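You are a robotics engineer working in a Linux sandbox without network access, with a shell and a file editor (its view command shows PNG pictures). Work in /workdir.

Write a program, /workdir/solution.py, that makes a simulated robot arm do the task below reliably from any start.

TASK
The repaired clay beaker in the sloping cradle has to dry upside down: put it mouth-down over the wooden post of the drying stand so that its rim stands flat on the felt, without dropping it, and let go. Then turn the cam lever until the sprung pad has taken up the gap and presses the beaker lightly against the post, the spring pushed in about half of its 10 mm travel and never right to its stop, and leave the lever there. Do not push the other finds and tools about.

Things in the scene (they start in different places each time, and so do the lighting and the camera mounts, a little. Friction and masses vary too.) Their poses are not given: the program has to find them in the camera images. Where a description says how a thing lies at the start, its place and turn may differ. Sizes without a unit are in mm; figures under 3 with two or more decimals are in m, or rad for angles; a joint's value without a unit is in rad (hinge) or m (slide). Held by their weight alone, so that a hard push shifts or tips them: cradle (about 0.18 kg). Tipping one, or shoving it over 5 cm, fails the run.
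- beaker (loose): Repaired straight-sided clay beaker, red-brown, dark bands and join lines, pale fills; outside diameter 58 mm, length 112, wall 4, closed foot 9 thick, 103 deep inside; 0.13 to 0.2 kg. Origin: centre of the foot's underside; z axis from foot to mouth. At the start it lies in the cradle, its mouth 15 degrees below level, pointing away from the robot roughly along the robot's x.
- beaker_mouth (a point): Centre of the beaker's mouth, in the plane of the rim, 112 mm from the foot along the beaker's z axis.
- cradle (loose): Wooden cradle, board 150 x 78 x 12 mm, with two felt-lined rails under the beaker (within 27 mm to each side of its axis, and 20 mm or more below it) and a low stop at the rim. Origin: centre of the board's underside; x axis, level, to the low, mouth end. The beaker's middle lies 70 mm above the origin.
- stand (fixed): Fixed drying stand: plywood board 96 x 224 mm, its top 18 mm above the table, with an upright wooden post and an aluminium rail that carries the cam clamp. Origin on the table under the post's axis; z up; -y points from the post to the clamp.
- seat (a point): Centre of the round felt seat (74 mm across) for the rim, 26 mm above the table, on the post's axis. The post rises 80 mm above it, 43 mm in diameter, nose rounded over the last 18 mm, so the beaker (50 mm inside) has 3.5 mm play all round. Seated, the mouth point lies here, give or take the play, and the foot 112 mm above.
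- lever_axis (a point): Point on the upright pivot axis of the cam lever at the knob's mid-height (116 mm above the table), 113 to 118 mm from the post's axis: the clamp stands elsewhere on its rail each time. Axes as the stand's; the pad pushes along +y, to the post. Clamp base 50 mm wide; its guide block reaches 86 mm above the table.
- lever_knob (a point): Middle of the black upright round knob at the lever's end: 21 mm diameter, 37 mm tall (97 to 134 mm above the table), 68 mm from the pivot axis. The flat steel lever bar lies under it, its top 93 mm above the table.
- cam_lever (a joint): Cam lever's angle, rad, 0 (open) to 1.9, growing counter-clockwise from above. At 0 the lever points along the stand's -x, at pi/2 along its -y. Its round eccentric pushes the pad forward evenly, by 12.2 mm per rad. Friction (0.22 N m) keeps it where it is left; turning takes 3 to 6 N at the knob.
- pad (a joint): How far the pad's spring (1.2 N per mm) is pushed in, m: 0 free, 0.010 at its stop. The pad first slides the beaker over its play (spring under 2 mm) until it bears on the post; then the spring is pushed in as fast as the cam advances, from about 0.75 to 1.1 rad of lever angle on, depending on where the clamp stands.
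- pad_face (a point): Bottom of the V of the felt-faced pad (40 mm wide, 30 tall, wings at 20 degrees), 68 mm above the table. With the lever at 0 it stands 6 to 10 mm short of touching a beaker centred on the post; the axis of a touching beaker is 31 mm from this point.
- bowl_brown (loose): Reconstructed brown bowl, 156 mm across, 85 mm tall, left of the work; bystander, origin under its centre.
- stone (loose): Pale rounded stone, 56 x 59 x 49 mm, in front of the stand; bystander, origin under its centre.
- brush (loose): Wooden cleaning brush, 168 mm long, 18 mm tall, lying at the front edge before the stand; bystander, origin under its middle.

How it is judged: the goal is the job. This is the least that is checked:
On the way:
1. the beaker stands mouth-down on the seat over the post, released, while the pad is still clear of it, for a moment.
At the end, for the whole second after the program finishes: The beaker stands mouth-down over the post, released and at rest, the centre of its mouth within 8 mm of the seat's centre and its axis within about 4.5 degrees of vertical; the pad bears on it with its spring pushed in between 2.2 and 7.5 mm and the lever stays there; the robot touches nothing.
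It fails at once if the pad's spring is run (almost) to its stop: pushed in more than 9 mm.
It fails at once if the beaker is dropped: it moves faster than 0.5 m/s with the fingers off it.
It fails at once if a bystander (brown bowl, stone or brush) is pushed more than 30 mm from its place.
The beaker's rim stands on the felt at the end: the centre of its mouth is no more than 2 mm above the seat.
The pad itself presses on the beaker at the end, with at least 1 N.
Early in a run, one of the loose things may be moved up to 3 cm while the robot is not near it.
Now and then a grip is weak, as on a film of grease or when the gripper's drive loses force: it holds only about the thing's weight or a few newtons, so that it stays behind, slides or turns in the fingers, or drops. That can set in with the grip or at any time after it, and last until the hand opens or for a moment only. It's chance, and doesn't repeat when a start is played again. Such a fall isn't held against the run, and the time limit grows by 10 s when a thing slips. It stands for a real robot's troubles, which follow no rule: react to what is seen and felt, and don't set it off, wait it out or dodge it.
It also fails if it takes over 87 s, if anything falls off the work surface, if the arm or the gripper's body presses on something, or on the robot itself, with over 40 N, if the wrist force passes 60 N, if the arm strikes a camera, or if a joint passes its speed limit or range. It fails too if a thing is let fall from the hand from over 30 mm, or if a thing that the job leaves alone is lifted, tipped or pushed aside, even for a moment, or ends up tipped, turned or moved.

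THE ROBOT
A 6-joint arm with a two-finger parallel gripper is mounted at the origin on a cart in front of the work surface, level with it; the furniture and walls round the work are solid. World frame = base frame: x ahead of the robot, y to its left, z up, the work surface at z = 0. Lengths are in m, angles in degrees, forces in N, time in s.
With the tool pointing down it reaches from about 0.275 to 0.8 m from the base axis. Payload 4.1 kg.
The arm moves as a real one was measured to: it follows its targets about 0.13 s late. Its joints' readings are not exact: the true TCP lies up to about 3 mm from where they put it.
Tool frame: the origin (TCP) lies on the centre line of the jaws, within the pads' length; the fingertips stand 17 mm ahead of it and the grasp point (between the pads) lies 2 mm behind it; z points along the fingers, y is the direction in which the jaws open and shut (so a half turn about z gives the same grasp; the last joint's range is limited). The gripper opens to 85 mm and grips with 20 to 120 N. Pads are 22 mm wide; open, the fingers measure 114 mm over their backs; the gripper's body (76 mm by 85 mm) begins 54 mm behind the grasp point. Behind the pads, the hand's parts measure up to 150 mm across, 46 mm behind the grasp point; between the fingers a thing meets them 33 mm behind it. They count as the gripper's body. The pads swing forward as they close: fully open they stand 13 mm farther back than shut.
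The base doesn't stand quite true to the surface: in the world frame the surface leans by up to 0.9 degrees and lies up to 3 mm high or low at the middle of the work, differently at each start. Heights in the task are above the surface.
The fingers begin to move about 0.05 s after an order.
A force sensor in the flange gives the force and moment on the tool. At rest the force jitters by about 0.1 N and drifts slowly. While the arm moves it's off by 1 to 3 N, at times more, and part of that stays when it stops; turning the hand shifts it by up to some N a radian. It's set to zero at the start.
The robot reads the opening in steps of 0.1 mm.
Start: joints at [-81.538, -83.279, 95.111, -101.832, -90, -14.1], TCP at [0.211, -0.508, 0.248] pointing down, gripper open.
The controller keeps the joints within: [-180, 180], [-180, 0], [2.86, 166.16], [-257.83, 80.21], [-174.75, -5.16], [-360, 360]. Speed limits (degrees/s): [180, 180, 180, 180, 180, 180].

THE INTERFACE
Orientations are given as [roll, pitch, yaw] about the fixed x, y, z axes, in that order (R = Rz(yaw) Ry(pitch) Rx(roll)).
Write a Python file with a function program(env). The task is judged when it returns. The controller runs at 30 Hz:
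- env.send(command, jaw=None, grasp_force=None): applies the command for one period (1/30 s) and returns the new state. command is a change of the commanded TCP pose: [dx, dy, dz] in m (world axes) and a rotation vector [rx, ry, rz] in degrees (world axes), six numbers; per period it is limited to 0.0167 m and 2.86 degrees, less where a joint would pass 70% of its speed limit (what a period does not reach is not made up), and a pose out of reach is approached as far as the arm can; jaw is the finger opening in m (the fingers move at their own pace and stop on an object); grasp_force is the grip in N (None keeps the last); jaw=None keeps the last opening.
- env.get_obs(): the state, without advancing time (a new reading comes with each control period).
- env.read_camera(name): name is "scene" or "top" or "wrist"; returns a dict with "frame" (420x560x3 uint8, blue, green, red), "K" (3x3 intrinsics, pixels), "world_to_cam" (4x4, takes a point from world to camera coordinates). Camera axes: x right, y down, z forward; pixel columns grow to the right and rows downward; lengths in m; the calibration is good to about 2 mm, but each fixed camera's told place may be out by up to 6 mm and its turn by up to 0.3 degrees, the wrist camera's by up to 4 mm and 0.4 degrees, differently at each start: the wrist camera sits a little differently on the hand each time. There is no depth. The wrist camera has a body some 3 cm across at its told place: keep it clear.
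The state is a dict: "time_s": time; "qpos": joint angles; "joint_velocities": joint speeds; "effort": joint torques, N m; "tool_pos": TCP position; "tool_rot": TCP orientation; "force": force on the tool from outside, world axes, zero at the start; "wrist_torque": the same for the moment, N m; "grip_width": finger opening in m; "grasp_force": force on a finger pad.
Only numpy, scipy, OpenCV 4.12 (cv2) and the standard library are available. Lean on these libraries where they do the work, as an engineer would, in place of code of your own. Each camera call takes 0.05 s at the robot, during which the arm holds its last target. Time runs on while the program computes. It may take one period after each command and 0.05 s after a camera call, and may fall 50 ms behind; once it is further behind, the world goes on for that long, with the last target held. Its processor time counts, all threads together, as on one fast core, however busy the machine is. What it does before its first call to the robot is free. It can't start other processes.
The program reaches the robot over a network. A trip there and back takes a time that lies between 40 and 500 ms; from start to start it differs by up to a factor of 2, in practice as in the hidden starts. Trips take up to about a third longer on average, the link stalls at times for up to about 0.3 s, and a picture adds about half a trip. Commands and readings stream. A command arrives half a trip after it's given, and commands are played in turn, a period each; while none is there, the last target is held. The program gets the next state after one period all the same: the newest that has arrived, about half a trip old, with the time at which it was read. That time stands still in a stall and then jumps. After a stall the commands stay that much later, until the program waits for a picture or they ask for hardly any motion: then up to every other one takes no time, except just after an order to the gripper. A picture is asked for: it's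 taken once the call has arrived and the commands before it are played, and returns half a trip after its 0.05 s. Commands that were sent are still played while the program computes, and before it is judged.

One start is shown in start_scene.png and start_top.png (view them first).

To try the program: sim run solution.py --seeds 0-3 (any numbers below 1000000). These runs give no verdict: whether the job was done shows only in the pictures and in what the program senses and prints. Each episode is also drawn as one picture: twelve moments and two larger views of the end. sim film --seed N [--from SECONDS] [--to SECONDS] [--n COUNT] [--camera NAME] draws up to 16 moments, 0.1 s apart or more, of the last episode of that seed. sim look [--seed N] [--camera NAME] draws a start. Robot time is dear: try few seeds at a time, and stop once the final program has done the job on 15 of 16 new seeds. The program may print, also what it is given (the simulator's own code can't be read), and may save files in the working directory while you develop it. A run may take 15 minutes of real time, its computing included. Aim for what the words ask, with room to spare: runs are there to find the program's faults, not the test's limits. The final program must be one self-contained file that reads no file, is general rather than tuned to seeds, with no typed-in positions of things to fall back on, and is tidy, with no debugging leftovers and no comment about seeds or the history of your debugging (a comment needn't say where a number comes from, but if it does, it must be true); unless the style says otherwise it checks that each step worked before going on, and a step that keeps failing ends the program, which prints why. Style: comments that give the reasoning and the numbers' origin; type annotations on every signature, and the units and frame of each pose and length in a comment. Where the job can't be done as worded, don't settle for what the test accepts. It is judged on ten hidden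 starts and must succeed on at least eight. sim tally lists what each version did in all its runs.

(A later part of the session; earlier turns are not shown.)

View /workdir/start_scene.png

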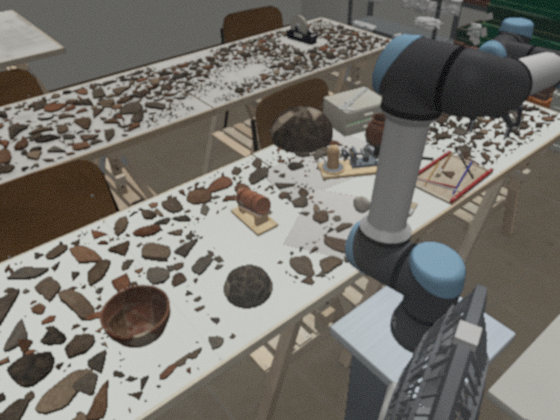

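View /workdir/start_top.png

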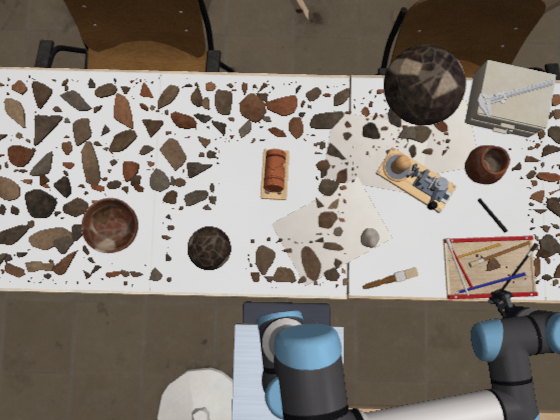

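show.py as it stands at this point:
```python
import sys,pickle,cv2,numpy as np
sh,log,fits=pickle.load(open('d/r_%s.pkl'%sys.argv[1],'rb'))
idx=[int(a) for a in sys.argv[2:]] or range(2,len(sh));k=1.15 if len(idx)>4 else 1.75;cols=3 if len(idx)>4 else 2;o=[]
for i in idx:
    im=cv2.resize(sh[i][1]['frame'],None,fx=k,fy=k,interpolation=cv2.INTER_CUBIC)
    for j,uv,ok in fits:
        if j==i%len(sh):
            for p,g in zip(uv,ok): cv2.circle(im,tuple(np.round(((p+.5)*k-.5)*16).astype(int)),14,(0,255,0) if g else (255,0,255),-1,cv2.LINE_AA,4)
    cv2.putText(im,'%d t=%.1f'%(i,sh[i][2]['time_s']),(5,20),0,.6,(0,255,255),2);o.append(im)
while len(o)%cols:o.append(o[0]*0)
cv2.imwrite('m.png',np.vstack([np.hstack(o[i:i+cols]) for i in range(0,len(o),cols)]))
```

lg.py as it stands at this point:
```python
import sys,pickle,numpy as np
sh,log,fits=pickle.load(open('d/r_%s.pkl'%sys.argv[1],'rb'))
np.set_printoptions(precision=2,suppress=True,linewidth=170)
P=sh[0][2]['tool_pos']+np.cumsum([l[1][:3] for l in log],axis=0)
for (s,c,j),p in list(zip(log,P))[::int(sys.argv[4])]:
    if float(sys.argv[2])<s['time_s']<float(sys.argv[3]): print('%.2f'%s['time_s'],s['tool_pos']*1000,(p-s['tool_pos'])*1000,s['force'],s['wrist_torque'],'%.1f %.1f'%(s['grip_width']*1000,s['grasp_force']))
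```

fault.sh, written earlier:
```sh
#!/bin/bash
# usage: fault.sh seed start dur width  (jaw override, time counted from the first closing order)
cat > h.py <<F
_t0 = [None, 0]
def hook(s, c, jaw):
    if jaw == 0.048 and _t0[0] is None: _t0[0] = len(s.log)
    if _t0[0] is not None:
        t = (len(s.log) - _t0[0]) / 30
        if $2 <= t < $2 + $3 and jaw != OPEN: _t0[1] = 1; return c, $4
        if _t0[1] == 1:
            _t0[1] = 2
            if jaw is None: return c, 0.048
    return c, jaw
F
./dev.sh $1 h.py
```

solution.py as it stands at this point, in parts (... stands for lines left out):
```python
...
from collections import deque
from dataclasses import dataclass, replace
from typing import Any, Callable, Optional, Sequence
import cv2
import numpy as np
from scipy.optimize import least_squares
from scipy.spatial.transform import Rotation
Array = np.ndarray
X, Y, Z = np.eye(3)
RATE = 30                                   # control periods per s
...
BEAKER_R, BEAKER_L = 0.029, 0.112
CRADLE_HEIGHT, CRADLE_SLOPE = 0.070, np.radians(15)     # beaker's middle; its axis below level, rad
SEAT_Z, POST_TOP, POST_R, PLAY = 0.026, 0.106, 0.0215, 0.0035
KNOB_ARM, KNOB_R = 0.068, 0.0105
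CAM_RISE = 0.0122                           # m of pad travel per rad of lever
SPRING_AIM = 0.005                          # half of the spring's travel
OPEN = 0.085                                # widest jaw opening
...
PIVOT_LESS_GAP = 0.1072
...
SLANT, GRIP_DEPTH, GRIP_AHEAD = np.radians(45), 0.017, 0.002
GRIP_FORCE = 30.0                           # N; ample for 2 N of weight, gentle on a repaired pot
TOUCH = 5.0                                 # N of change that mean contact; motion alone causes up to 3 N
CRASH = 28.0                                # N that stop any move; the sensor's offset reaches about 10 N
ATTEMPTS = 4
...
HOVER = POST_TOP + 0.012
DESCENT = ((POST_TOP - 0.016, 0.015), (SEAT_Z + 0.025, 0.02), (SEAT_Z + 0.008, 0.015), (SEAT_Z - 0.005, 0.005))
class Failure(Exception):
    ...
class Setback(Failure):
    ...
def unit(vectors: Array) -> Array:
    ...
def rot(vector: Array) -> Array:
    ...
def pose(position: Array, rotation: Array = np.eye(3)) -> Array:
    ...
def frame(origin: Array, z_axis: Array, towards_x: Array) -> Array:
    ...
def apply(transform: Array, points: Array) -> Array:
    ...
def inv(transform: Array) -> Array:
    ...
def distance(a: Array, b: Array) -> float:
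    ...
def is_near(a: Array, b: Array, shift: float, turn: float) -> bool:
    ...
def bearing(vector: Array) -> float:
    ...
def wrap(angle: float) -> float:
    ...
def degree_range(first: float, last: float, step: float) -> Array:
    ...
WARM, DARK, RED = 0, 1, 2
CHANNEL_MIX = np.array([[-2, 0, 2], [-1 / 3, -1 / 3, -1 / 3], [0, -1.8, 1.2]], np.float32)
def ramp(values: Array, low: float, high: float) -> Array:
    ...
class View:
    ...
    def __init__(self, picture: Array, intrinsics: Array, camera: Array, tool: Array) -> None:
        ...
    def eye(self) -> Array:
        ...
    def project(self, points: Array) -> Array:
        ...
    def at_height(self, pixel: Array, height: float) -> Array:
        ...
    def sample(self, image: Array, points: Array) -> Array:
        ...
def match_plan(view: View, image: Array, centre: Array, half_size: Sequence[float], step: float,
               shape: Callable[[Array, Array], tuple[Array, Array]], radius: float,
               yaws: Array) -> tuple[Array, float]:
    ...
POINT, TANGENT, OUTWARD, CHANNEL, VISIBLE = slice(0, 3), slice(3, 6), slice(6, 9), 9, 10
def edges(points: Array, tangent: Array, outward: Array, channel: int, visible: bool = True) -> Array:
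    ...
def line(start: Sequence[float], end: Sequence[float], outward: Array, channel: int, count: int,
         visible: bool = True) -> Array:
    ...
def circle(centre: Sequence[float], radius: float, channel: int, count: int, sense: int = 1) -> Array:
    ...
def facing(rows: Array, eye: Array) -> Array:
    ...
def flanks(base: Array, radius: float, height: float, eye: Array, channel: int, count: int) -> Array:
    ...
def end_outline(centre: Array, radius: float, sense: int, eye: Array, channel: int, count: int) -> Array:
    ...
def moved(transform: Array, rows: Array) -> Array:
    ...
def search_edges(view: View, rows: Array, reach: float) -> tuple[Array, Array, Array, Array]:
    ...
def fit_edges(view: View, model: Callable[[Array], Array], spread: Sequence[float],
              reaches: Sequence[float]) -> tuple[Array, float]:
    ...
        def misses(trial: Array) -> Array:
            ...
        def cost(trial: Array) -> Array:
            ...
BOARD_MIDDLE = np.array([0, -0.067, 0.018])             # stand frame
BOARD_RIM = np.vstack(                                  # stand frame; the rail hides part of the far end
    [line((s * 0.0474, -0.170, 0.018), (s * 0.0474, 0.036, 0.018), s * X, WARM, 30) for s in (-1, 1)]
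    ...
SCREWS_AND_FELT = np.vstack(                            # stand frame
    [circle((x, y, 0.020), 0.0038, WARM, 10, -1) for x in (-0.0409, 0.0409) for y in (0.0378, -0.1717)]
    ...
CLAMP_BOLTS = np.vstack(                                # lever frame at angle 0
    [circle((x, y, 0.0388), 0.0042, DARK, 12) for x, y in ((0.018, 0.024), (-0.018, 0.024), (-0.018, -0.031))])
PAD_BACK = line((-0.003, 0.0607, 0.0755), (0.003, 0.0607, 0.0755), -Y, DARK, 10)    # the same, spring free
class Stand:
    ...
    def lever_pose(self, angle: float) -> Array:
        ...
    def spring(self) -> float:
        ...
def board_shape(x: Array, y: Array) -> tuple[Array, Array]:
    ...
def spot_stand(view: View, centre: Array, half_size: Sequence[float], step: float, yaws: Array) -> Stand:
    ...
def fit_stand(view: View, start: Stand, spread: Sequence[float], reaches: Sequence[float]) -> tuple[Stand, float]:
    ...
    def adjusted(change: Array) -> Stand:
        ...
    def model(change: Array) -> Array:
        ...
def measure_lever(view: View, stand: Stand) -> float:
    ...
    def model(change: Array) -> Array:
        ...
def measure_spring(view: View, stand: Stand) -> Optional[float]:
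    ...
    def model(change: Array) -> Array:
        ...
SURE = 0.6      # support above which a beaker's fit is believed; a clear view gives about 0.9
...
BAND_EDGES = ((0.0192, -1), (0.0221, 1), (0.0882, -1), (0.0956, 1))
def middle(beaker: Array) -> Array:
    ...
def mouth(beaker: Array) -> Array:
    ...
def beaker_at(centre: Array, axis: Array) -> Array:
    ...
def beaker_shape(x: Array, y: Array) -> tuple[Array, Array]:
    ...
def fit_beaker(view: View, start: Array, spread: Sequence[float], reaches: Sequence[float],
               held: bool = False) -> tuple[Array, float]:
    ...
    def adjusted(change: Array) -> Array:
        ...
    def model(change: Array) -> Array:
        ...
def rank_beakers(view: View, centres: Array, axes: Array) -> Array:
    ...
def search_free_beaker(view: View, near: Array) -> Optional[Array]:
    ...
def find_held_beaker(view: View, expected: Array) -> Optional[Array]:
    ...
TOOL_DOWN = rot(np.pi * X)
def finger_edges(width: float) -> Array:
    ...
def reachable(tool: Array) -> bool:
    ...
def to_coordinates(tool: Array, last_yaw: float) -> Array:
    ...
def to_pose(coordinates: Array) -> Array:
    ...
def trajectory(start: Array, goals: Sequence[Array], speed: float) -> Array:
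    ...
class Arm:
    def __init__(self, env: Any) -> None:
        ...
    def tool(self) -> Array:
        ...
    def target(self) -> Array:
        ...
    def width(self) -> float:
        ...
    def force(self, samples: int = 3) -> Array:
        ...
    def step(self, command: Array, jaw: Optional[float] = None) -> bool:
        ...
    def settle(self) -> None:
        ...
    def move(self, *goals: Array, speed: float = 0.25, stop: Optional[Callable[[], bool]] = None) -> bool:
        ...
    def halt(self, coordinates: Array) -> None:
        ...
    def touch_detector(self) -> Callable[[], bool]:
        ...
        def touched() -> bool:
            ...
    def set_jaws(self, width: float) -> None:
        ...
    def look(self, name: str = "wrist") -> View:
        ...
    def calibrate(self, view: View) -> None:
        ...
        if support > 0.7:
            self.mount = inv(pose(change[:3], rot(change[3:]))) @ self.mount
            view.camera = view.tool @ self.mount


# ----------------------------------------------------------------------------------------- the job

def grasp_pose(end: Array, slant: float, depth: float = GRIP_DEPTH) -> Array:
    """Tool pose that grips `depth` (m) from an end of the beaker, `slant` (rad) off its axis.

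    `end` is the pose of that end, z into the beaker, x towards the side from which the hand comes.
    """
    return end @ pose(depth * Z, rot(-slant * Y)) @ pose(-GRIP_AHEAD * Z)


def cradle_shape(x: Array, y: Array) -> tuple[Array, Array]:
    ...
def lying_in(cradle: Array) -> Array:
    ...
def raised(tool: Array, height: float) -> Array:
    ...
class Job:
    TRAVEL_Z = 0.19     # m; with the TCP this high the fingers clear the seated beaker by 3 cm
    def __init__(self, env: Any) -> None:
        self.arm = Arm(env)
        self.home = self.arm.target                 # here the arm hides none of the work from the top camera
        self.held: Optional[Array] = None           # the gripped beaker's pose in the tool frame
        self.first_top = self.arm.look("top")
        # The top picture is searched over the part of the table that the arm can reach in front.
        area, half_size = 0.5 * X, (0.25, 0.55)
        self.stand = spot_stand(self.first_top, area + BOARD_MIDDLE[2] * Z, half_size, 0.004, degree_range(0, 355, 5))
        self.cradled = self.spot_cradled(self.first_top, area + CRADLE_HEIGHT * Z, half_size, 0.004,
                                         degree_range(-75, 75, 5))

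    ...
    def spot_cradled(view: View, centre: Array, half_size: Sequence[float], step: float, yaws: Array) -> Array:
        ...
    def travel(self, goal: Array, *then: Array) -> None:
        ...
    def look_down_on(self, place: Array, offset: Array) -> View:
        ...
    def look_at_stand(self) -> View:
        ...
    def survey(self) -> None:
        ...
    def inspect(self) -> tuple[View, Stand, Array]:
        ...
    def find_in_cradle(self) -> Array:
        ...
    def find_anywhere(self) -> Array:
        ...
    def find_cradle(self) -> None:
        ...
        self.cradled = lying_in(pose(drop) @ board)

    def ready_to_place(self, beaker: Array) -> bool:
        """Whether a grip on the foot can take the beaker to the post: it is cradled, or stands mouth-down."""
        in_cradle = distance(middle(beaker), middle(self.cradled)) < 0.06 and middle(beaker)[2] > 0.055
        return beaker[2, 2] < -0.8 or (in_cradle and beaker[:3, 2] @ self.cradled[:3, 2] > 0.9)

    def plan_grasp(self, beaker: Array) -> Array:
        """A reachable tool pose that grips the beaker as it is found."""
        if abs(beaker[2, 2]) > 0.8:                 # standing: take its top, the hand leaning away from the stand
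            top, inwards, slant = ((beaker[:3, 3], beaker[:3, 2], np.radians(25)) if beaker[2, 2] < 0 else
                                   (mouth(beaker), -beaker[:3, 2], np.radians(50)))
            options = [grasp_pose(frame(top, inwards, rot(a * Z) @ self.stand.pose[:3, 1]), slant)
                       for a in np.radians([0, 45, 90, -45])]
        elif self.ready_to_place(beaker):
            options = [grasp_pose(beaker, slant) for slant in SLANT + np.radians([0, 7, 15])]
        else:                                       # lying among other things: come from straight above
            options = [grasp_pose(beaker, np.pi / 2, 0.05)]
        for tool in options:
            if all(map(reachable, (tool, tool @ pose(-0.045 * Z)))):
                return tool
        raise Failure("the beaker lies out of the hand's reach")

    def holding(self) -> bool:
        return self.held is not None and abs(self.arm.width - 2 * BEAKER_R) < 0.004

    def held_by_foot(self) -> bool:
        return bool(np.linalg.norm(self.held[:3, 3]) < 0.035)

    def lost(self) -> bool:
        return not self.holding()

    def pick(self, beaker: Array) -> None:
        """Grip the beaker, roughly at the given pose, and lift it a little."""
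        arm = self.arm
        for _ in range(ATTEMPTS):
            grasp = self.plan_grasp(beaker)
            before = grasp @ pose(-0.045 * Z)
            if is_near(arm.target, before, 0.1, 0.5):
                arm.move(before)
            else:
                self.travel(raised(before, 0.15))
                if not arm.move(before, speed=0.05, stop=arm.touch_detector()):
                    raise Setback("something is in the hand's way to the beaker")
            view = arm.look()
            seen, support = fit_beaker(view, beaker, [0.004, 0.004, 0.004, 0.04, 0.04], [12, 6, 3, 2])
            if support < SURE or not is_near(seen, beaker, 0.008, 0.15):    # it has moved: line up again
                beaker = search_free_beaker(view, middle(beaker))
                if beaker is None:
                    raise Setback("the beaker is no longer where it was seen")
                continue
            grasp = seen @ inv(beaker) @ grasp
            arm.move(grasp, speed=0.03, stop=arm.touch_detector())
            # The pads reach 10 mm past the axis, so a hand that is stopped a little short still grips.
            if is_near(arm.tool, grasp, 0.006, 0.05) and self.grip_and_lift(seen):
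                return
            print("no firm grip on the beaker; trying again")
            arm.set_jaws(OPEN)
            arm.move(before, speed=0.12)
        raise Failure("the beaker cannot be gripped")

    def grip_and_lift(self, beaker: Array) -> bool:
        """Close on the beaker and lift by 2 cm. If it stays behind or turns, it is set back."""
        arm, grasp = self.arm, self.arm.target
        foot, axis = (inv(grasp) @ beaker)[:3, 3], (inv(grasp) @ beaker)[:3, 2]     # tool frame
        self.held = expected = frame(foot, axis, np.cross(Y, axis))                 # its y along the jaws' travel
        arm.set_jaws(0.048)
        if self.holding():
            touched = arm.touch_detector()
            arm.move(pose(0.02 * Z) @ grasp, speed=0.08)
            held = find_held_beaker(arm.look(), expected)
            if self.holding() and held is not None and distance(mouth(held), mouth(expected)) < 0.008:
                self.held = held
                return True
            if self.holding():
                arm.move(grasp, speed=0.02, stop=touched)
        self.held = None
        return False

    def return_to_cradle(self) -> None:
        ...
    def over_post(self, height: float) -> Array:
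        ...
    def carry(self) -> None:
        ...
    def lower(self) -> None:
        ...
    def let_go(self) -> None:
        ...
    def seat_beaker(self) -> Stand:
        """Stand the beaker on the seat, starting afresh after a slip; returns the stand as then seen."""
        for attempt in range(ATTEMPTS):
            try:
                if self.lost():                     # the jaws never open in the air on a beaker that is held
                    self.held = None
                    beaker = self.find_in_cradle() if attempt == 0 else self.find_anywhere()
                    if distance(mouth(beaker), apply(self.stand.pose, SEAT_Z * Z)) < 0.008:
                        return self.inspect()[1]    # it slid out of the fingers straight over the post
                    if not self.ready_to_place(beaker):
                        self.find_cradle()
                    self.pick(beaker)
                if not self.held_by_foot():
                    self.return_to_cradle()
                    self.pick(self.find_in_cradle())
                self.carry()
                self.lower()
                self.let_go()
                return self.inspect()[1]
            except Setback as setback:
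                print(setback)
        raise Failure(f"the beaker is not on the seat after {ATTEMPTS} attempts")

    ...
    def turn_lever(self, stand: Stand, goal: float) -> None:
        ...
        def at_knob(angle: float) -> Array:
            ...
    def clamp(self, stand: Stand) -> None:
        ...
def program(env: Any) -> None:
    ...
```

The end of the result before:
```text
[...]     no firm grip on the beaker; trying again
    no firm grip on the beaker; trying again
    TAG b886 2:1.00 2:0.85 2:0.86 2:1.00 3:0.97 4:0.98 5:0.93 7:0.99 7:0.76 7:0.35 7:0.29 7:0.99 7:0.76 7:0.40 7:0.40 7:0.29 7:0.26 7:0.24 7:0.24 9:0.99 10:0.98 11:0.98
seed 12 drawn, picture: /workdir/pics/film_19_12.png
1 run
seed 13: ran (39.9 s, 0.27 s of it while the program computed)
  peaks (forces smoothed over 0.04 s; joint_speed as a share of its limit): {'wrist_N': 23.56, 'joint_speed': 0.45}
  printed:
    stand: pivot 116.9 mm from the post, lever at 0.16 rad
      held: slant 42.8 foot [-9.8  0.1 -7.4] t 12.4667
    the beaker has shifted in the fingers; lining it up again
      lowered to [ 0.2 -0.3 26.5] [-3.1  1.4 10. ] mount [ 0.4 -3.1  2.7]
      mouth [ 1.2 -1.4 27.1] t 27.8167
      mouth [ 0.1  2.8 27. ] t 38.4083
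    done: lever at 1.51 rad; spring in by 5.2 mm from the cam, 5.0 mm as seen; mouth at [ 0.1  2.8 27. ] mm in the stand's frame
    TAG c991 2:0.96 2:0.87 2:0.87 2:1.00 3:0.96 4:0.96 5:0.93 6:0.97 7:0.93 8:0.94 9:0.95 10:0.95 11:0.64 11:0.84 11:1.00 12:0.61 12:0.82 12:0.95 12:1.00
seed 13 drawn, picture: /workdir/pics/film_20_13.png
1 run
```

```bash
cd /workdir; python3 show.py 5421 7 8 9 10 11 12; cp m.png a.png; python3 show.py b886 6 7 8 9 10 11; python3 -c "
import cv2,numpy as np;cv2.imwrite('m.png',np.vstack([cv2.imread('a.png'),cv2.imread('m.png')]))"; python3 lg.py b886 25 34 5;  python3 lg.py c991 10.3 11.3 1
```

View /workdir/m.png

View /workdir/pics/film_18_11.png

```text
25.15 [477.87  63.15 145.05] [-0.05  0.01 -7.55] [0.95 1.54 0.04] [-0.07  0.05 -0.02] 85.0 0.0
25.32 [477.84  63.16 137.42] [-0.02  0.   -8.26] [1.19 0.39 0.67] [-0.03  0.04 -0.03] 85.0 0.0
25.48 [477.83  63.16 129.13] [-0.02  0.   -8.3 ] [0.94 1.13 1.31] [-0.08  0.09 -0.02] 85.0 0.0
25.65 [477.82  63.17 120.78] [-0.01 -0.01 -8.27] [0.95 2.04 1.67] [-0.08  0.07 -0.03] 85.0 0.0
25.82 [477.82  63.16 112.47] [-0.01 -0.   -8.3 ] [0.64 1.46 0.35] [-0.07  0.06 -0.01] 85.0 0.0
25.98 [477.83  63.16 104.14] [-0.01  0.   -8.31] [1.39 1.49 0.93] [-0.08  0.1  -0.02] 85.0 0.0
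26.15 [477.83  63.16  95.81] [-0.02  0.   -8.31] [2.58 0.87 1.66] [-0.07  0.13 -0.  ] 85.0 0.0
26.32 [477.83  63.16  87.49] [-0.01 -0.   -7.6 ] [1.18 2.19 0.57] [-0.05  0.05 -0.01] 85.0 0.0
26.48 [477.81  63.16  80.23] [ 0.    0.   -3.79] [1.24 1.32 0.4 ] [-0.07  0.07 -0.02] 85.0 0.0
26.65 [477.76  63.17  76.73] [ 0.06 -0.   -0.54] [0.75 1.36 1.05] [-0.07  0.06 -0.02] 85.0 0.0
26.94 [477.81  63.16  76.19] [ 0.01  0.   -0.01] [1.   1.66 0.81] [-0.08  0.06 -0.04] 85.0 0.0
27.11 [477.81  63.17  76.19] [ 0.   -0.   -0.04] [0.61 1.64 0.7 ] [-0.09  0.05 -0.04] 85.0 0.0
27.27 [477.82  63.17  76.08] [-0.05 -0.01 -1.26] [1.17 1.89 0.29] [-0.07  0.05 -0.03] 85.0 0.0
27.44 [477.79  63.15  74.45] [-0.17 -0.01 -3.76] [0.89 1.33 0.56] [-0.05  0.06 -0.  ] 85.0 0.0
27.61 [477.64  63.13  70.36] [-0.18 -0.01 -4.66] [0.29 1.19 0.4 ] [-0.05  0.06 -0.01] 85.0 0.0
27.77 [477.59  63.14  65.56] [-0.3  -0.04 -4.86] [-1.17  1.79  9.35] [0.37 0.35 0.06] 85.0 4.0
27.94 [478.98  63.35  63.36] [-1.22 -0.16  1.46] [-10.34   2.32  42.27] [1.92 1.92 0.46] 85.1 19.1
28.10 [478.41  63.28  64.93] [-0.65 -0.09 -0.12] [2.5  1.41 6.66] [ 0.48 -0.47 -0.04] 85.0 3.1
28.27 [478.31  63.24  65.32] [-0.55 -0.05 -0.5 ] [2.34 1.76 6.18] [ 0.39 -0.47 -0.06] 85.0 2.9
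28.44 [478.29  63.25  65.33] [-0.53 -0.06 -0.51] [2.51 1.7  6.33] [ 0.39 -0.46 -0.05] 85.0 2.8
28.61 [478.29  63.24  65.34] [-0.5  -0.06  5.38] [2.46 2.16 5.78] [ 0.37 -0.47 -0.06] 85.0 2.8
28.77 [477.7   63.18  70.69] [ 0.12 -0.01  5.5 ] [2.37 1.73 0.84] [-0.04  0.06 -0.01] 85.0 0.0
28.94 [477.91  63.15  75.83] [-0.1   0.01  0.36] [ 1.12  1.05 -0.18] [-0.05  0.05 -0.02] 85.0 0.0
29.11 [477.84  63.16  76.19] [-0.02  0.    0.  ] [1.66 1.65 0.05] [-0.08  0.07 -0.02] 85.0 0.0
29.41 [477.81  63.17  76.19] [ 0. -0. -0.] [1.41 1.51 0.33] [-0.07  0.06 -0.02] 85.0 0.0
29.57 [477.81  63.17  76.19] [ 0.01 -0.   -0.01] [0.77 1.74 0.12] [-0.06  0.05 -0.02] 85.0 0.0
29.74 [477.81  63.17  76.14] [-0.03 -0.   -0.82] [1.17 1.74 0.12] [-0.07  0.06 -0.02] 85.0 0.0
29.91 [477.8   63.16  74.98] [-0.14 -0.01 -3.32] [0.82 0.62 0.23] [-0.06  0.05 -0.01] 85.0 0.0
30.07 [477.68  63.15  71.52] [-0.19 -0.01 -4.83] [1.4  1.29 0.01] [-0.05  0.07 -0.01] 85.0 0.0
30.24 [477.48  63.14  67.2 ] [-0.15 -0.02 -5.5 ] [ 1.07  1.59 -0.19] [-0.05  0.05 -0.02] 85.0 0.1
30.41 [478.25  63.28  64.18] [-0.78 -0.12 -2.19] [-8.61  1.21 34.54] [1.48 1.66 0.38] 85.1 15.4
30.57 [479.28  63.44  63.62] [-1.57 -0.24  1.66] [-2.19  2.73 26.61] [1.57 0.06 0.15] 85.1 12.5
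30.74 [478.27  63.2   65.48] [-0.56  0.   -0.2 ] [2.3  2.05 4.88] [ 0.19 -0.46 -0.1 ] 85.0 2.5
30.91 [478.19  63.19  65.71] [-0.48  0.01 -0.43] [2.17 1.89 4.83] [ 0.17 -0.46 -0.1 ] 85.0 2.4
31.07 [478.18  63.19  65.72] [-0.47  0.01 -0.44] [2.14 2.32 4.89] [ 0.16 -0.46 -0.11] 85.0 2.4
31.24 [478.18  63.19  65.73] [-0.42 -0.01  5.38] [2.1  1.82 4.97] [ 0.15 -0.46 -0.11] 85.0 2.4
31.41 [477.65  63.18  70.49] [ 0.16 -0.01  5.7 ] [0.27 1.08 0.92] [-0.07  0.07 -0.02] 85.0 0.0
31.57 [477.91  63.16  75.73] [-0.1   0.01  0.46] [0.19 0.85 0.22] [-0.03 -0.01 -0.02] 85.0 0.0
31.74 [477.84  63.16  76.18] [-0.02  0.    0.01] [ 1.    0.77 -0.71] [-0.02  0.02 -0.02] 85.0 0.0
32.04 [477.81  63.17  76.19] [ 0. -0. -0.] [ 1.14  0.8  -0.51] [-0.03  0.02 -0.01] 85.0 0.0
32.20 [477.81  63.16  76.19] [ 0.01  0.   -0.01] [ 0.99  1.12 -0.2 ] [-0.03  0.02 -0.01] 85.0 0.0
32.38 [477.81  63.17  76.14] [-0.03 -0.   -0.82] [ 0.75  0.6  -0.73] [-0.02  0.03 -0.01] 85.0 0.0
32.54 [477.81  63.16  74.99] [-0.15 -0.01 -3.33] [ 1.88  1.62 -0.52] [-0.05  0.07 -0.02] 85.0 0.0
32.58 [477.79  63.15  74.29] [-0.29 -0.02 -7.59] [ 1.65  1.98 -0.38] [-0.06  0.08 -0.01] 85.0 0.0
32.88 [477.65  63.14  70.15] [-0.33 -0.02 -8.45] [1.15 1.29 0.15] [-0.07  0.05 -0.02] 85.0 0.0
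33.04 [477.62  63.17  66.03] [-0.47 -0.06 -9.33] [-1.31  1.34  9.3 ] [0.41 0.35 0.08] 85.0 3.9
33.21 [479.25  63.36  63.37] [-1.48 -0.16  1.74] [-15.59   1.56  61.  ] [2.69 2.71 0.68] 85.1 27.7
10.33 [475.18 117.44 134.24] [ 2.41 -9.37 29.73] [-2.15 -2.89 -3.29] [0.07 1.09 0.08] 57.7 32.3
10.37 [475.56 116.54 140.69] [  3.3  -13.35  27.36] [ 0.03 -2.57 -0.95] [0.06 1.01 0.11] 57.7 32.3
10.40 [475.98 115.15 146.73] [  4.4  -17.79  24.56] [-0.87 -0.84 -1.7 ] [0.11 1.06 0.12] 57.7 32.3
10.43 [476.4  113.64 151.  ] [  5.72 -22.93  22.82] [-1.01 -2.27 -2.89] [0.13 1.06 0.14] 57.7 32.3
10.46 [477.16 110.87 156.31] [  6.85 -27.44  19.5 ] [-0.2  -0.82 -1.28] [0.15 1.01 0.13] 57.7 32.3
10.50 [478.49 106.12 162.14] [  7.53 -30.36  15.32] [-0.9  -0.41  0.46] [0.14 0.97 0.14] 57.7 32.3
10.53 [479.82 101.28 166.04] [  8.25 -33.4   12.88] [-1.86 -0.47  0.72] [0.11 0.97 0.12] 57.7 32.3
10.56 [480.97  97.08 168.55] [  9.17 -37.14  11.78] [-0.94 -0.99  0.44] [0.09 0.94 0.13] 57.7 32.3
10.60 [483.11  89.18 172.02] [  9.09 -37.19   9.71] [-0.17 -2.39 -2.01] [0.05 0.85 0.1 ] 57.7 32.3
10.63 [484.98  82.23 174.22] [  9.3  -38.18   8.92] [ 1.48 -3.14 -1.94] [0.02 0.8  0.08] 57.7 32.3
10.66 [486.43  76.74 175.72] [  9.92 -40.64   8.82] [-1.83 -2.32 -1.48] [0.01 0.77 0.07] 57.7 32.3
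10.70 [488.93  67.26 177.96] [  9.48 -39.11   7.98] [ 1.16 -0.2  -0.21] [-0.03  0.71  0.05] 57.7 32.3
10.73 [490.96  59.51 179.58] [  9.53 -39.3    7.77] [ 0.49 -0.08 -1.16] [-0.05  0.67  0.04] 57.7 32.3
10.77 [492.99  51.62 181.12] [  9.57 -39.37   7.63] [ 0.82 -1.1  -3.93] [-0.06  0.59  0.03] 57.7 32.3
10.80 [495.05  43.75 182.62] [  9.59 -39.44   7.53] [ 1.03 -0.58 -2.53] [-0.07  0.54  0.04] 57.7 32.3
10.83 [497.09  35.84 184.1 ] [  9.61 -39.48   7.46] [ 0.48 -1.17 -2.87] [-0.06  0.51  0.03] 57.9 27.2
10.86 [498.62  29.89 185.19] [ 10.16 -41.47   7.77] [ 1.13 -1.91 -1.22] [-0.08  0.46  0.05] 58.2 18.0
10.88 [500.15  23.94 186.28] [ 10.69 -43.47   8.09] [ 0.61 -1.36 -1.  ] [-0.06  0.41  0.05] 58.3 16.6
10.88 [500.15  23.94 186.28] [ 12.76 -51.41   9.49] [ 0.61 -1.36 -1.  ] [-0.06  0.41  0.05] 58.3 16.6
10.88 [500.15  23.94 186.28] [ 14.83 -59.36  10.89] [ 0.61 -1.36 -1.  ] [-0.06  0.41  0.05] 58.3 16.6
11.00 [507.28  -3.59 191.31] [  9.78 -39.78   7.27] [ 2.25 -3.99 -2.31] [-0.36  0.04  0.02] 58.3 16.3
11.03 [508.95  -9.79 192.46] [ 10.18 -41.52   7.52] [ 2.04 -1.74 -1.4 ] [-0.19  0.08  0.05] 58.3 16.3
11.07 [510.17 -15.19 193.36] [ 11.03 -44.08   8.03] [ 0.4  -0.48 -1.19] [0.08 0.19 0.07] 58.3 16.3
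11.10 [511.49 -21.06 194.33] [ 11.78 -46.16   8.46] [ 0.93 -0.62 -1.48] [0.11 0.22 0.07] 57.7 33.4
11.12 [512.68 -25.93 195.18] [ 12.66 -49.23   9.01] [ 0.8  -1.41 -1.41] [0.11 0.16 0.05] 57.7 33.3
11.16 [514.5  -32.94 196.48] [ 12.91 -50.16   9.11] [ 2.91 -2.26 -2.65] [0.07 0.07 0.08] 57.7 33.3
11.20 [516.96 -42.23 198.19] [ 12.52 -48.82   8.8 ] [ 4.49 -1.17 -1.92] [ 0.06 -0.01  0.08] 57.7 33.4
11.23 [518.98 -49.9  199.58] [ 12.57 -49.1    8.83] [ 3.39 -1.14 -1.49] [ 0.07 -0.09  0.06] 57.7 33.4
11.27 [521.02 -57.69 200.96] [ 12.6  -49.26   8.84] [ 4.23 -2.28  1.58] [ 0.07 -0.15  0.07] 57.7 33.4
```

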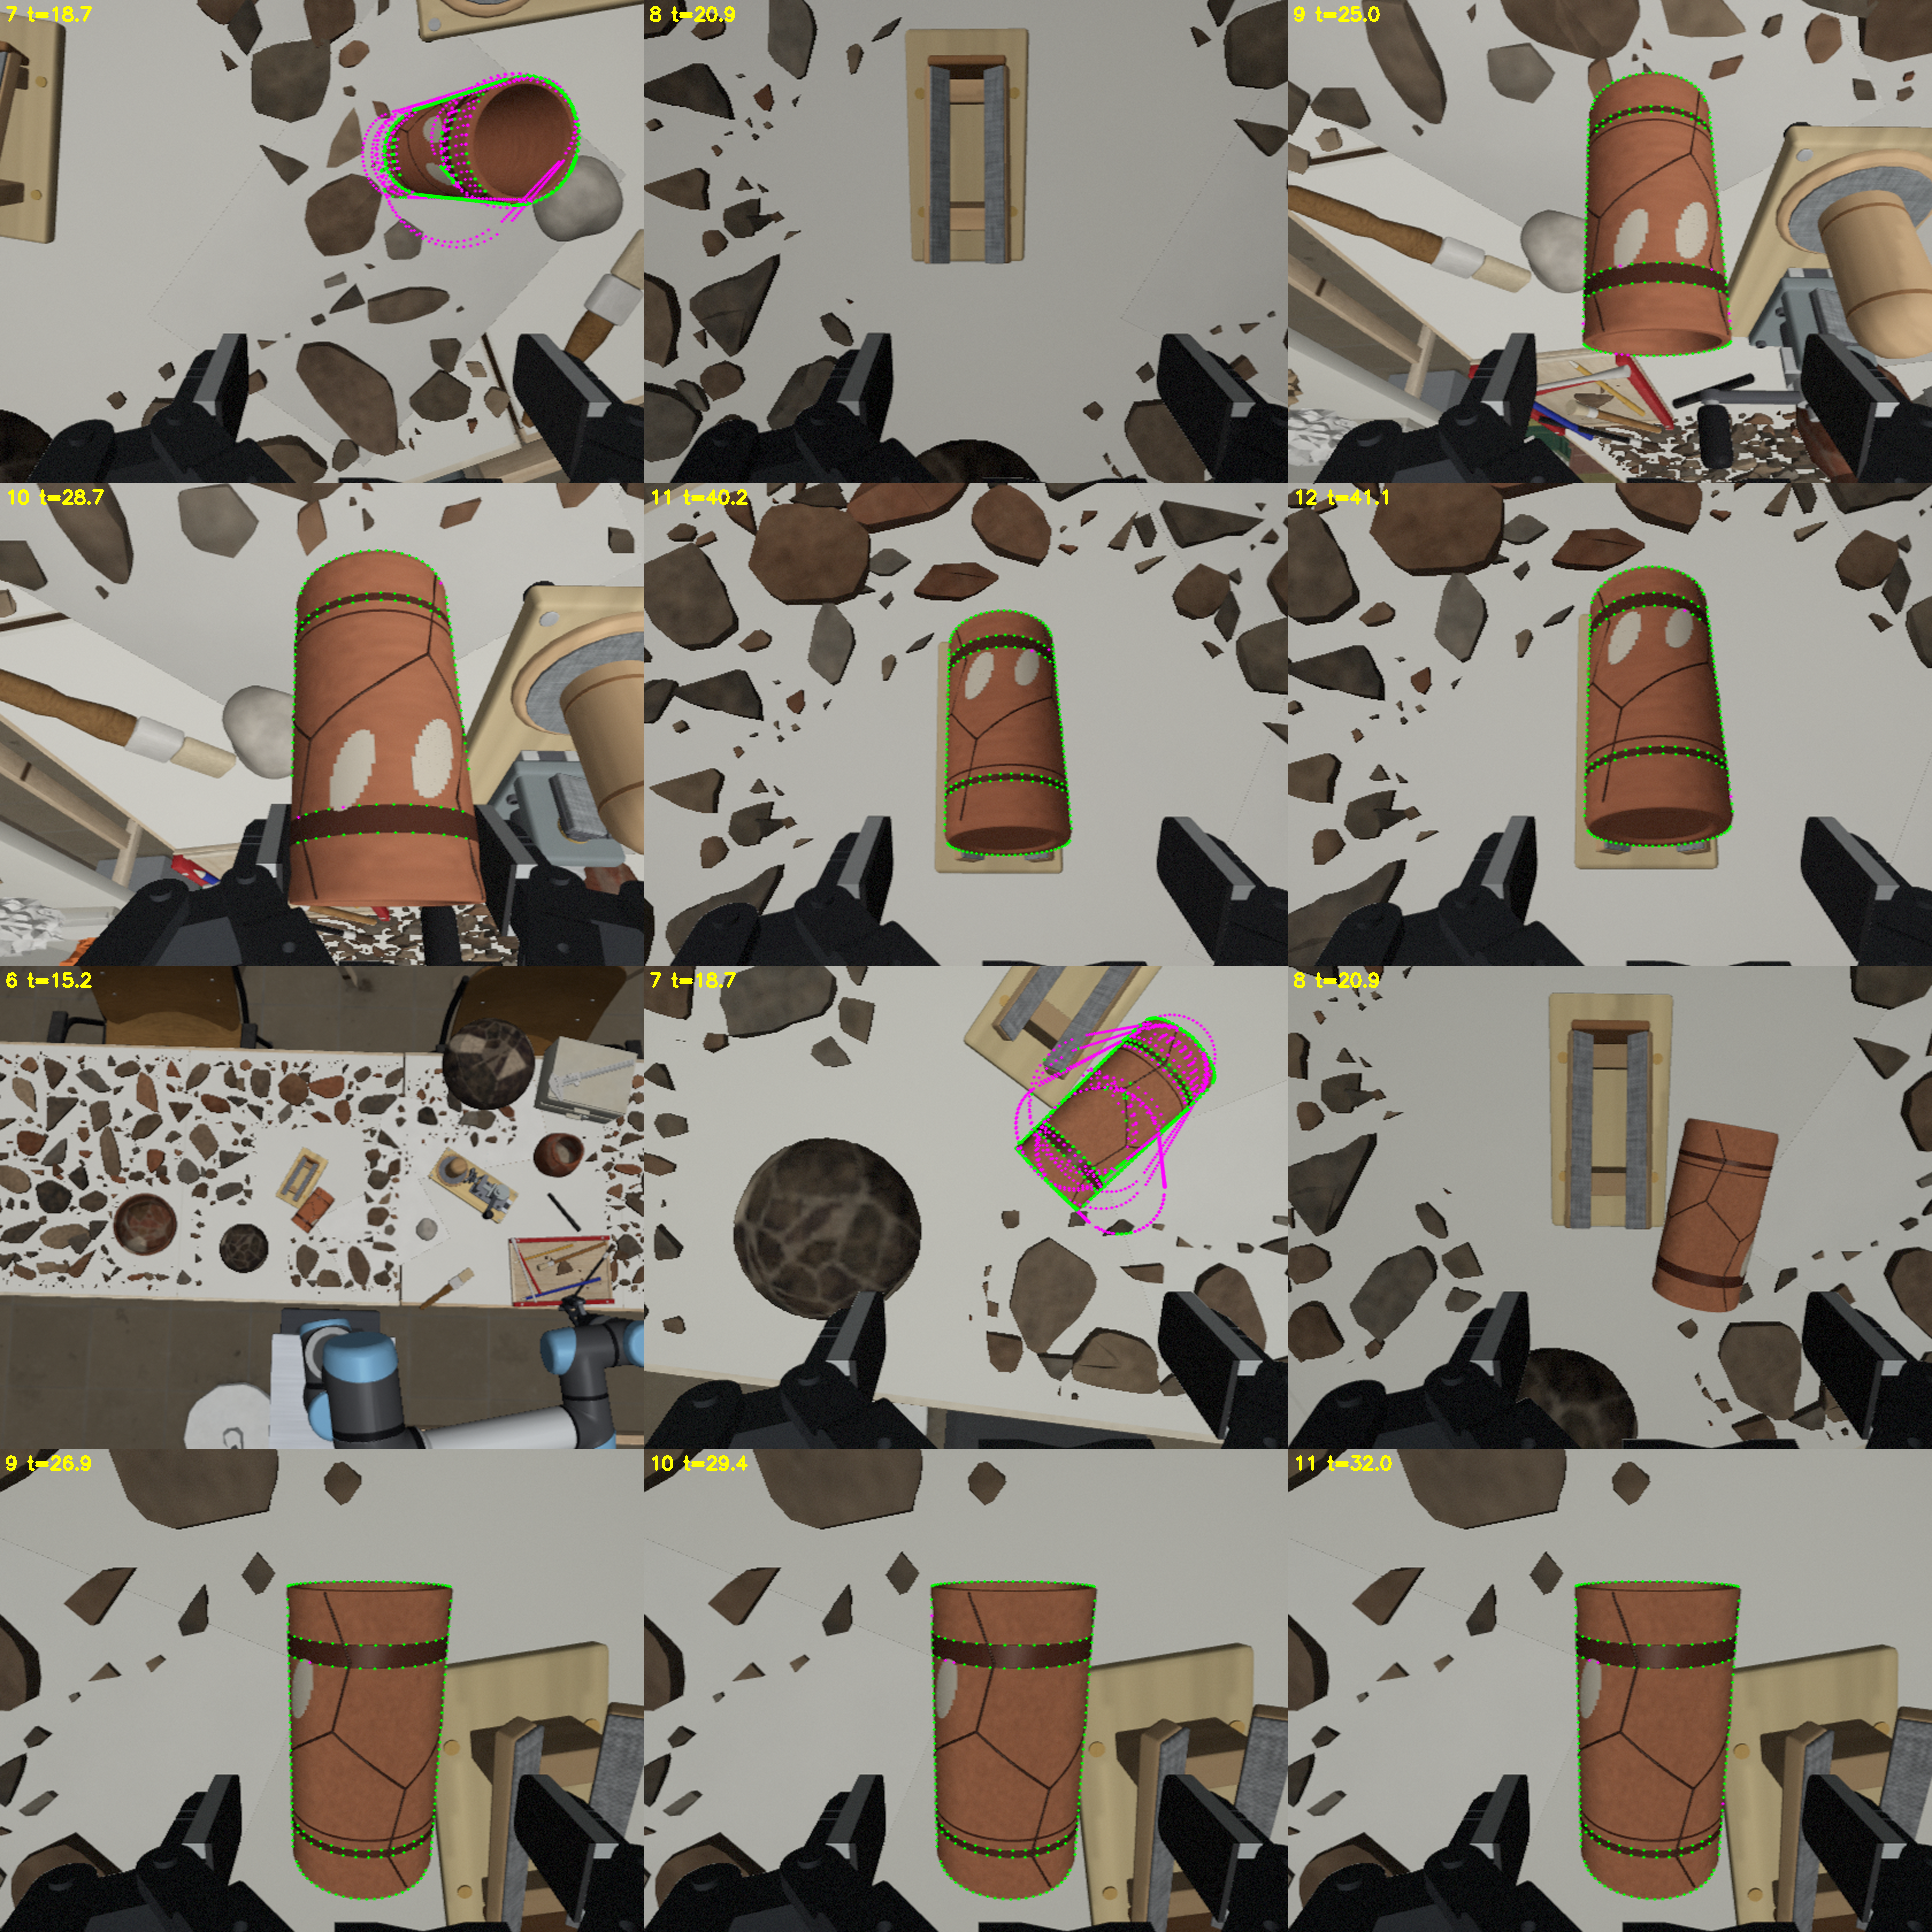

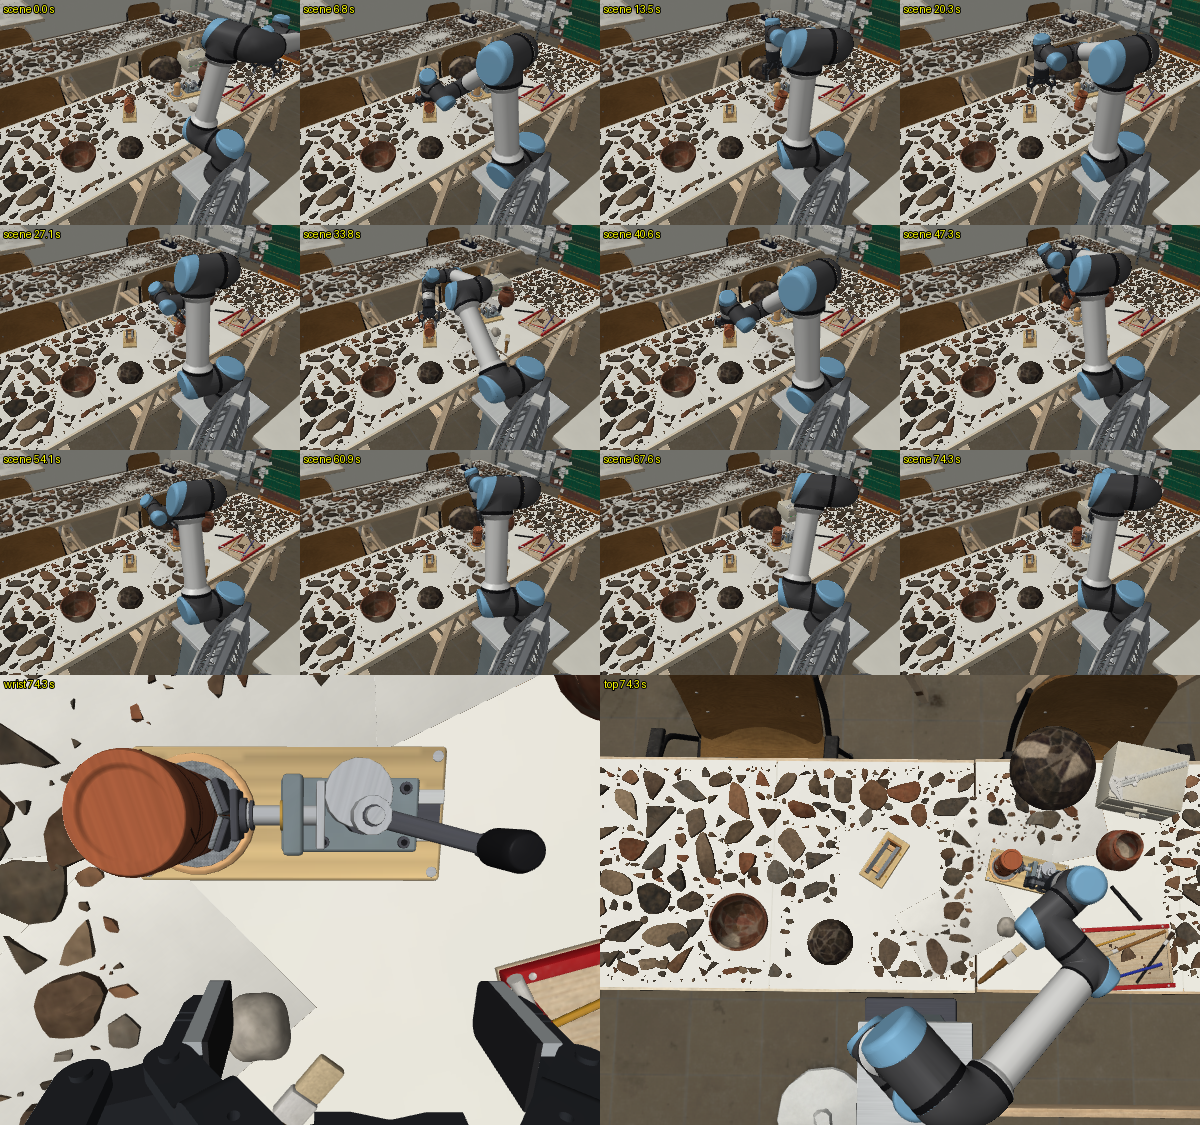

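```bash
cd /workdir; python3 - <<'E'
s=open('solution.py').read()
def between(a,b,new):
    global s
    i=s.index(a);j=s.index(b,i);s=s[:i]+new+s[j:]
def rep(a,b):
    global s
    assert s.count(a)==1,a
    s=s.replace(a,b)
between("    def plan_grasp","    def holding",'''    def clearance(self, tool: Array) -> float:
        """Least distance (m) of the hand from stand and cradle, at a pose and on its approach to it."""
        hand = np.vstack([apply(tool, HAND_POINTS - back * Z) for back in np.linspace(0, APPROACH, 4)])
        cradle = pose(middle(self.cradled) - CRADLE_HEIGHT * Z, rot(bearing(self.cradled[:3, 2]) * Z))
        gaps = []
        for owner, boxes in ((self.stand.pose, STAND_BOXES), (cradle, CRADLE_BOXES)):
            local = apply(inv(owner), hand)[:, None]
            gaps.append(np.maximum(boxes[:, 0] - local, local - boxes[:, 1]).max(axis=2).min())
        return float(min(*gaps, hand[:, 2].min() - self.stand.pose[2, 3]))

    def plan_grasp(self, beaker: Array, blocked: Sequence[Array]) -> Array:
        """A tool pose that grips the beaker as it is found, other than those that proved blocked."""
        if abs(beaker[2, 2]) > 0.8:                 # standing: take its top, the hand leaning away from the stand
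            top, inwards, slant = ((beaker[:3, 3], beaker[:3, 2], np.radians(25)) if beaker[2, 2] < 0 else
                                   (mouth(beaker), -beaker[:3, 2], np.radians(50)))
            options = [grasp_pose(frame(top, inwards, rot(a * Z) @ self.stand.pose[:3, 1]), slant)
                       for a in np.radians([0, 45, 90, -45])]
        elif self.ready_to_place(beaker):
            options = [grasp_pose(beaker, slant) for slant in SLANT + np.radians([0, 7, 15])]
        else:                                       # lying among other things: from above, wherever there is room
            options = [grasp_pose(beaker @ pose(0 * Z, rot(roll * Z)), np.pi / 2, depth)
                       for roll in np.radians([0, 15, -15, 30, -30])
                       for depth in (0.05, 0.07, 0.03, 0.085, 0.012, 0.1)]
        options = [tool for tool in options if reachable(tool) and reachable(tool @ pose(-APPROACH * Z))
                   and not any(is_near(tool, other, 0.01, 0.1) for other in blocked)]
        if not options:
            raise Failure("the hand cannot get at the beaker")
        return max(options, key=lambda tool: min(self.clearance(tool), 0.004))      # the first with 4 mm to spare

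''')
between("    def held_by_foot","    def lost","")
between("    def pick(self","    def grip_and_lift",'''    def pick(self, beaker: Array) -> None:
        """Grip the beaker, roughly at the given pose, and lift it a little."""
        arm, blocked = self.arm, []
        for _ in range(ATTEMPTS):
            grasp = self.plan_grasp(beaker, blocked)
            before = grasp @ pose(-APPROACH * Z)
            arm.step(arm.command, APPROACH_OPENING)
            if is_near(arm.target, before, 0.1, 0.3):
                arm.move(before, speed=0.12)
            else:
                self.travel(raised(before, 0.14))
                if not arm.move(before, speed=0.04, stop=arm.touch_detector()):
                    blocked.append(grasp)
                    continue
            view = arm.look()
            seen, support = fit_beaker(view, beaker, [0.004, 0.004, 0.004, 0.04, 0.04], [12, 6, 3, 2])
            if support < SURE or not is_near(seen, beaker, 0.008, 0.15):    # it has moved: line up again
                beaker = search_free_beaker(view, middle(beaker))
                if beaker is None:
                    raise Setback("the beaker is no longer where it was seen")
                continue
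            grasp = seen @ inv(beaker) @ grasp
            arm.move(grasp, speed=0.018, stop=arm.touch_detector())
            # The pads reach 10 mm past the axis, so a hand that is stopped a little short still grips.
            if not is_near(arm.tool, grasp, 0.006, 0.05):
                print("the hand met something beside the beaker; trying another grip")
                blocked.append(grasp)
            elif self.grip_and_lift(seen):
                self.post_next = self.ready_to_place(beaker)
                return
            else:
                print("the beaker did not follow the hand; gripping it again")
                arm.set_jaws(APPROACH_OPENING)
            arm.move(before, speed=0.12)
        raise Failure("the beaker cannot be gripped")

''')
rep("if not self.held_by_foot():","if not self.post_next:")
rep("        self.first_top = self.arm","        self.post_next = False                      # whether that grip can take it to the post\n        self.first_top = self.arm")
rep("def grasp_pose",'''APPROACH, APPROACH_OPENING = 0.045, 0.072   # m: the straight run-in to a grip; 7 mm to spare at each jaw

# What may be in the way of a grip, as lowest and highest corners of boxes (m), drawn generously.
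STAND_BOXES = np.array([                    # stand frame: board, post, clamp, open lever
    [(-0.048, -0.179, 0), (0.048, 0.045, SEAT_Z)], [(-POST_R, -POST_R, 0), (POST_R, POST_R, POST_TOP)],
    [(-0.025, -0.16, 0), (0.032, -0.03, 0.104)], [(-0.08, -0.143, 0.085), (0, -0.102, 0.134)]])
CRADLE_BOXES = np.array([                   # cradle frame: board, rails
    [(-0.075, -0.039, 0), (0.075, 0.039, 0.012)], [(-0.066, -0.028, 0), (0.06, 0.028, 0.066)]])
# The hand's corners in the tool frame (m): fingertips, backs of the fingers, knuckles, body, camera.
HAND_POINTS = np.array([(sx * x, sy * y, z) for sx in (-1, 1) for sy in (-1, 1) for x, y, z in (
    (0.011, 0.036, 0.009), (0.011, 0.044, 0.009), (0.011, 0.051, -0.012), (0.018, 0.055, -0.03),
    (0.018, 0.072, -0.048), (0.038, 0.043, -0.056))] + [(0.09, y, -0.111) for y in (-0.031, -0.001)])


def grasp_pose''')
open('solution.py','w').write(s)
E
./fault.sh 12 2.3 0.3 0.064;  ./fault.sh 15 2.6 0.3 0.064; ./fault.sh 16 3.5 0.3 0.064; ./fault.sh 17 2.0 0.35 0.0590
```

```text
seed 12: ran (77.58 s, 0.79 s of it while the program computed)
  peaks (forces smoothed over 0.04 s; joint_speed as a share of its limit): {'wrist_N': 28.56, 'joint_speed': 0.46}
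  printed:
    stand: pivot 116.8 mm from the post, lever at 0.08 rad
    the beaker has slipped out of the hand
      free (array([0.426, 0.1  , 0.028]), array([-0.82,  0.57, -0.01])) t 19.5333
      lowered to [ 0.2 -0.1 26.3] [-0.3  1.2  5.2] mount [-0.9 -0.9  3. ]
      mouth [ 1.   0.5 27.6] t 65.375
      mouth [-0.1  2.4 27. ] t 76.0417
    done: lever at 1.49 rad; spring in by 5.1 mm from the cam, 5.1 mm as seen; mouth at [-0.1  2.4 27. ] mm in the stand's frame
    TAG b886 2:1.00 2:0.85 2:0.86 2:1.00 3:0.97 4:0.98 5:0.92 7:0.97 7:0.72 7:0.36 7:0.34 7:0.97 7:0.65 7:0.33 7:0.33 7:0.32 7:0.32 7:0.34 7:0.35 9:0.98 10:0.85 11:0.98 12:0.99 13:0.96 14:0.98 15:0.96 16:0.95 17:0.97 18:0.64 18:0.91 18:1.00 19:0.62 19:0.80 19:0.95 19:1.00
seed 12 drawn, picture: /workdir/pics/film_21_12.png
1 run
seed 15: ran (73.43 s, 0.92 s of it while the program computed)
  peaks (forces smoothed over 0.04 s; joint_speed as a share of its limit): {'wrist_N': 26.01, 'joint_speed': 0.52}
  printed:
    stand: pivot 115.1 mm from the post, lever at 0.00 rad
    the beaker has slipped out of the hand
      free (array([ 0.513, -0.185,  0.029]), array([0.76, 0.63, 0.15])) t 18.9417
      lowered to [ 0.3 -0.1 26.3] [-0.8  1.5  5.4] mount [-0.3  2.4  3. ]
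      mouth [-0.1  0.6 27.2] t 61.1083
      mouth [ 0.2  2.7 27.1] t 71.8667
    done: lever at 1.35 rad; spring in by 5.0 mm from the cam, 5.1 mm as seen; mouth at [ 0.2  2.7 27.1] mm in the stand's frame
    TAG e4d8 2:1.00 2:0.86 2:0.86 2:1.00 3:0.97 4:0.97 5:0.91 7:0.99 7:0.74 7:0.76 7:1.00 7:0.76 7:1.00 7:0.39 7:0.38 7:0.31 7:0.32 7:0.39 7:0.37 9:0.98 10:0.86 11:0.99 12:0.99 13:0.96 14:0.95 15:0.97 16:0.96 17:0.95 18:0.64 18:0.95 18:0.93 19:0.58 19:0.81 19:0.91 19:1.00
seed 15 drawn, picture: /workdir/pics/film_22_15.png
1 run
seed 16: ran (59.35 s, 1.41 s of it while the program computed)
  peaks (forces smoothed over 0.04 s; joint_speed as a share of its limit): {'wrist_N': 10.2, 'joint_speed': 0.46}
  printed:
    stand: pivot 116.6 mm from the post, lever at 0.19 rad
    the beaker has slipped out of the hand
      free (array([ 0.601, -0.259,  0.084]), array([-0.,  0.,  1.])) t 19.225
      free (array([ 0.6  , -0.259,  0.086]), array([-0.  , -0.01, -1.  ])) t 24.8333
      lowered to [ 0.2  0.  26.7] [-1.5  1.3  5.3] mount [ 2.4 -0.5  3. ]
      mouth [ 0.2 -0.9 26.9] t 47.1333
      mouth [-0.   2.7 26.8] t 57.7667
    done: lever at 1.47 rad; spring in by 5.1 mm from the cam, 5.0 mm as seen; mouth at [-0.   2.7 26.8] mm in the stand's frame
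    TAG 6e6d 2:0.98 2:0.84 2:0.85 2:1.00 3:0.97 4:0.96 5:0.92 7:0.95 7:0.71 7:0.85 7:0.23 7:0.97 7:0.98 7:0.35 7:0.10 7:0.35 7:0.29 7:0.34 7:0.36 9:0.54 9:0.03 9:0.05 9:0.26 9:0.31 9:0.06 9:0.08 9:0.28 9:0.24 9:0.88 9:0.60 9:0.86 9:0.54 10:0.86 11:0.87 12:0.87 13:0.86 14:0.84 15:0.89 16:0.64 16:0.85 16:0.93 17:0.60 17:0.82 17:0.95 17:1.00
seed 16 drawn, picture: /workdir/pics/film_23_16.png
1 run
seed 17: ran (73.43 s, 0.73 s of it while the program computed)
  peaks (forces smoothed over 0.04 s; joint_speed as a share of its limit): {'wrist_N': 25.5, 'joint_speed': 0.45}
  printed:
    stand: pivot 116.9 mm from the post, lever at 0.17 rad
    the beaker has slipped out of the hand
      free (array([ 0.689, -0.038,  0.029]), array([ 0.35, -0.94, -0.01])) t 18.7667
      held: slant 93.3 foot [-49.7   0.3   6.4] t 29.9667
      lowered to [ 0.3 -0.4 26.4] [-2.1 -0.2  4.8] mount [-2.  -0.4  3.4]
      mouth [ 0.3 -0.5 27. ] t 61.0667
      mouth [ 0.3  2.7 26.6] t 71.9083
    done: lever at 1.50 rad; spring in by 5.1 mm from the cam, 5.3 mm as seen; mouth at [ 0.3  2.7 26.6] mm in the stand's frame
    TAG 0c65 2:1.00 2:0.86 2:0.86 2:1.00 3:0.98 4:0.97 5:0.92 7:0.68 7:0.78 7:0.77 7:0.99 7:0.38 7:0.36 7:0.67 7:0.35 7:0.72 7:0.99 7:0.34 7:0.32 9:0.97 10:0.83 11:1.00 12:1.00 13:1.00 14:0.98 15:0.98 16:0.99 17:1.00 18:0.65 18:0.89 18:1.00 19:0.60 19:0.76 19:0.87 19:1.00
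seed 17 drawn, picture: /workdir/pics/film_24_17.png
1 run
```

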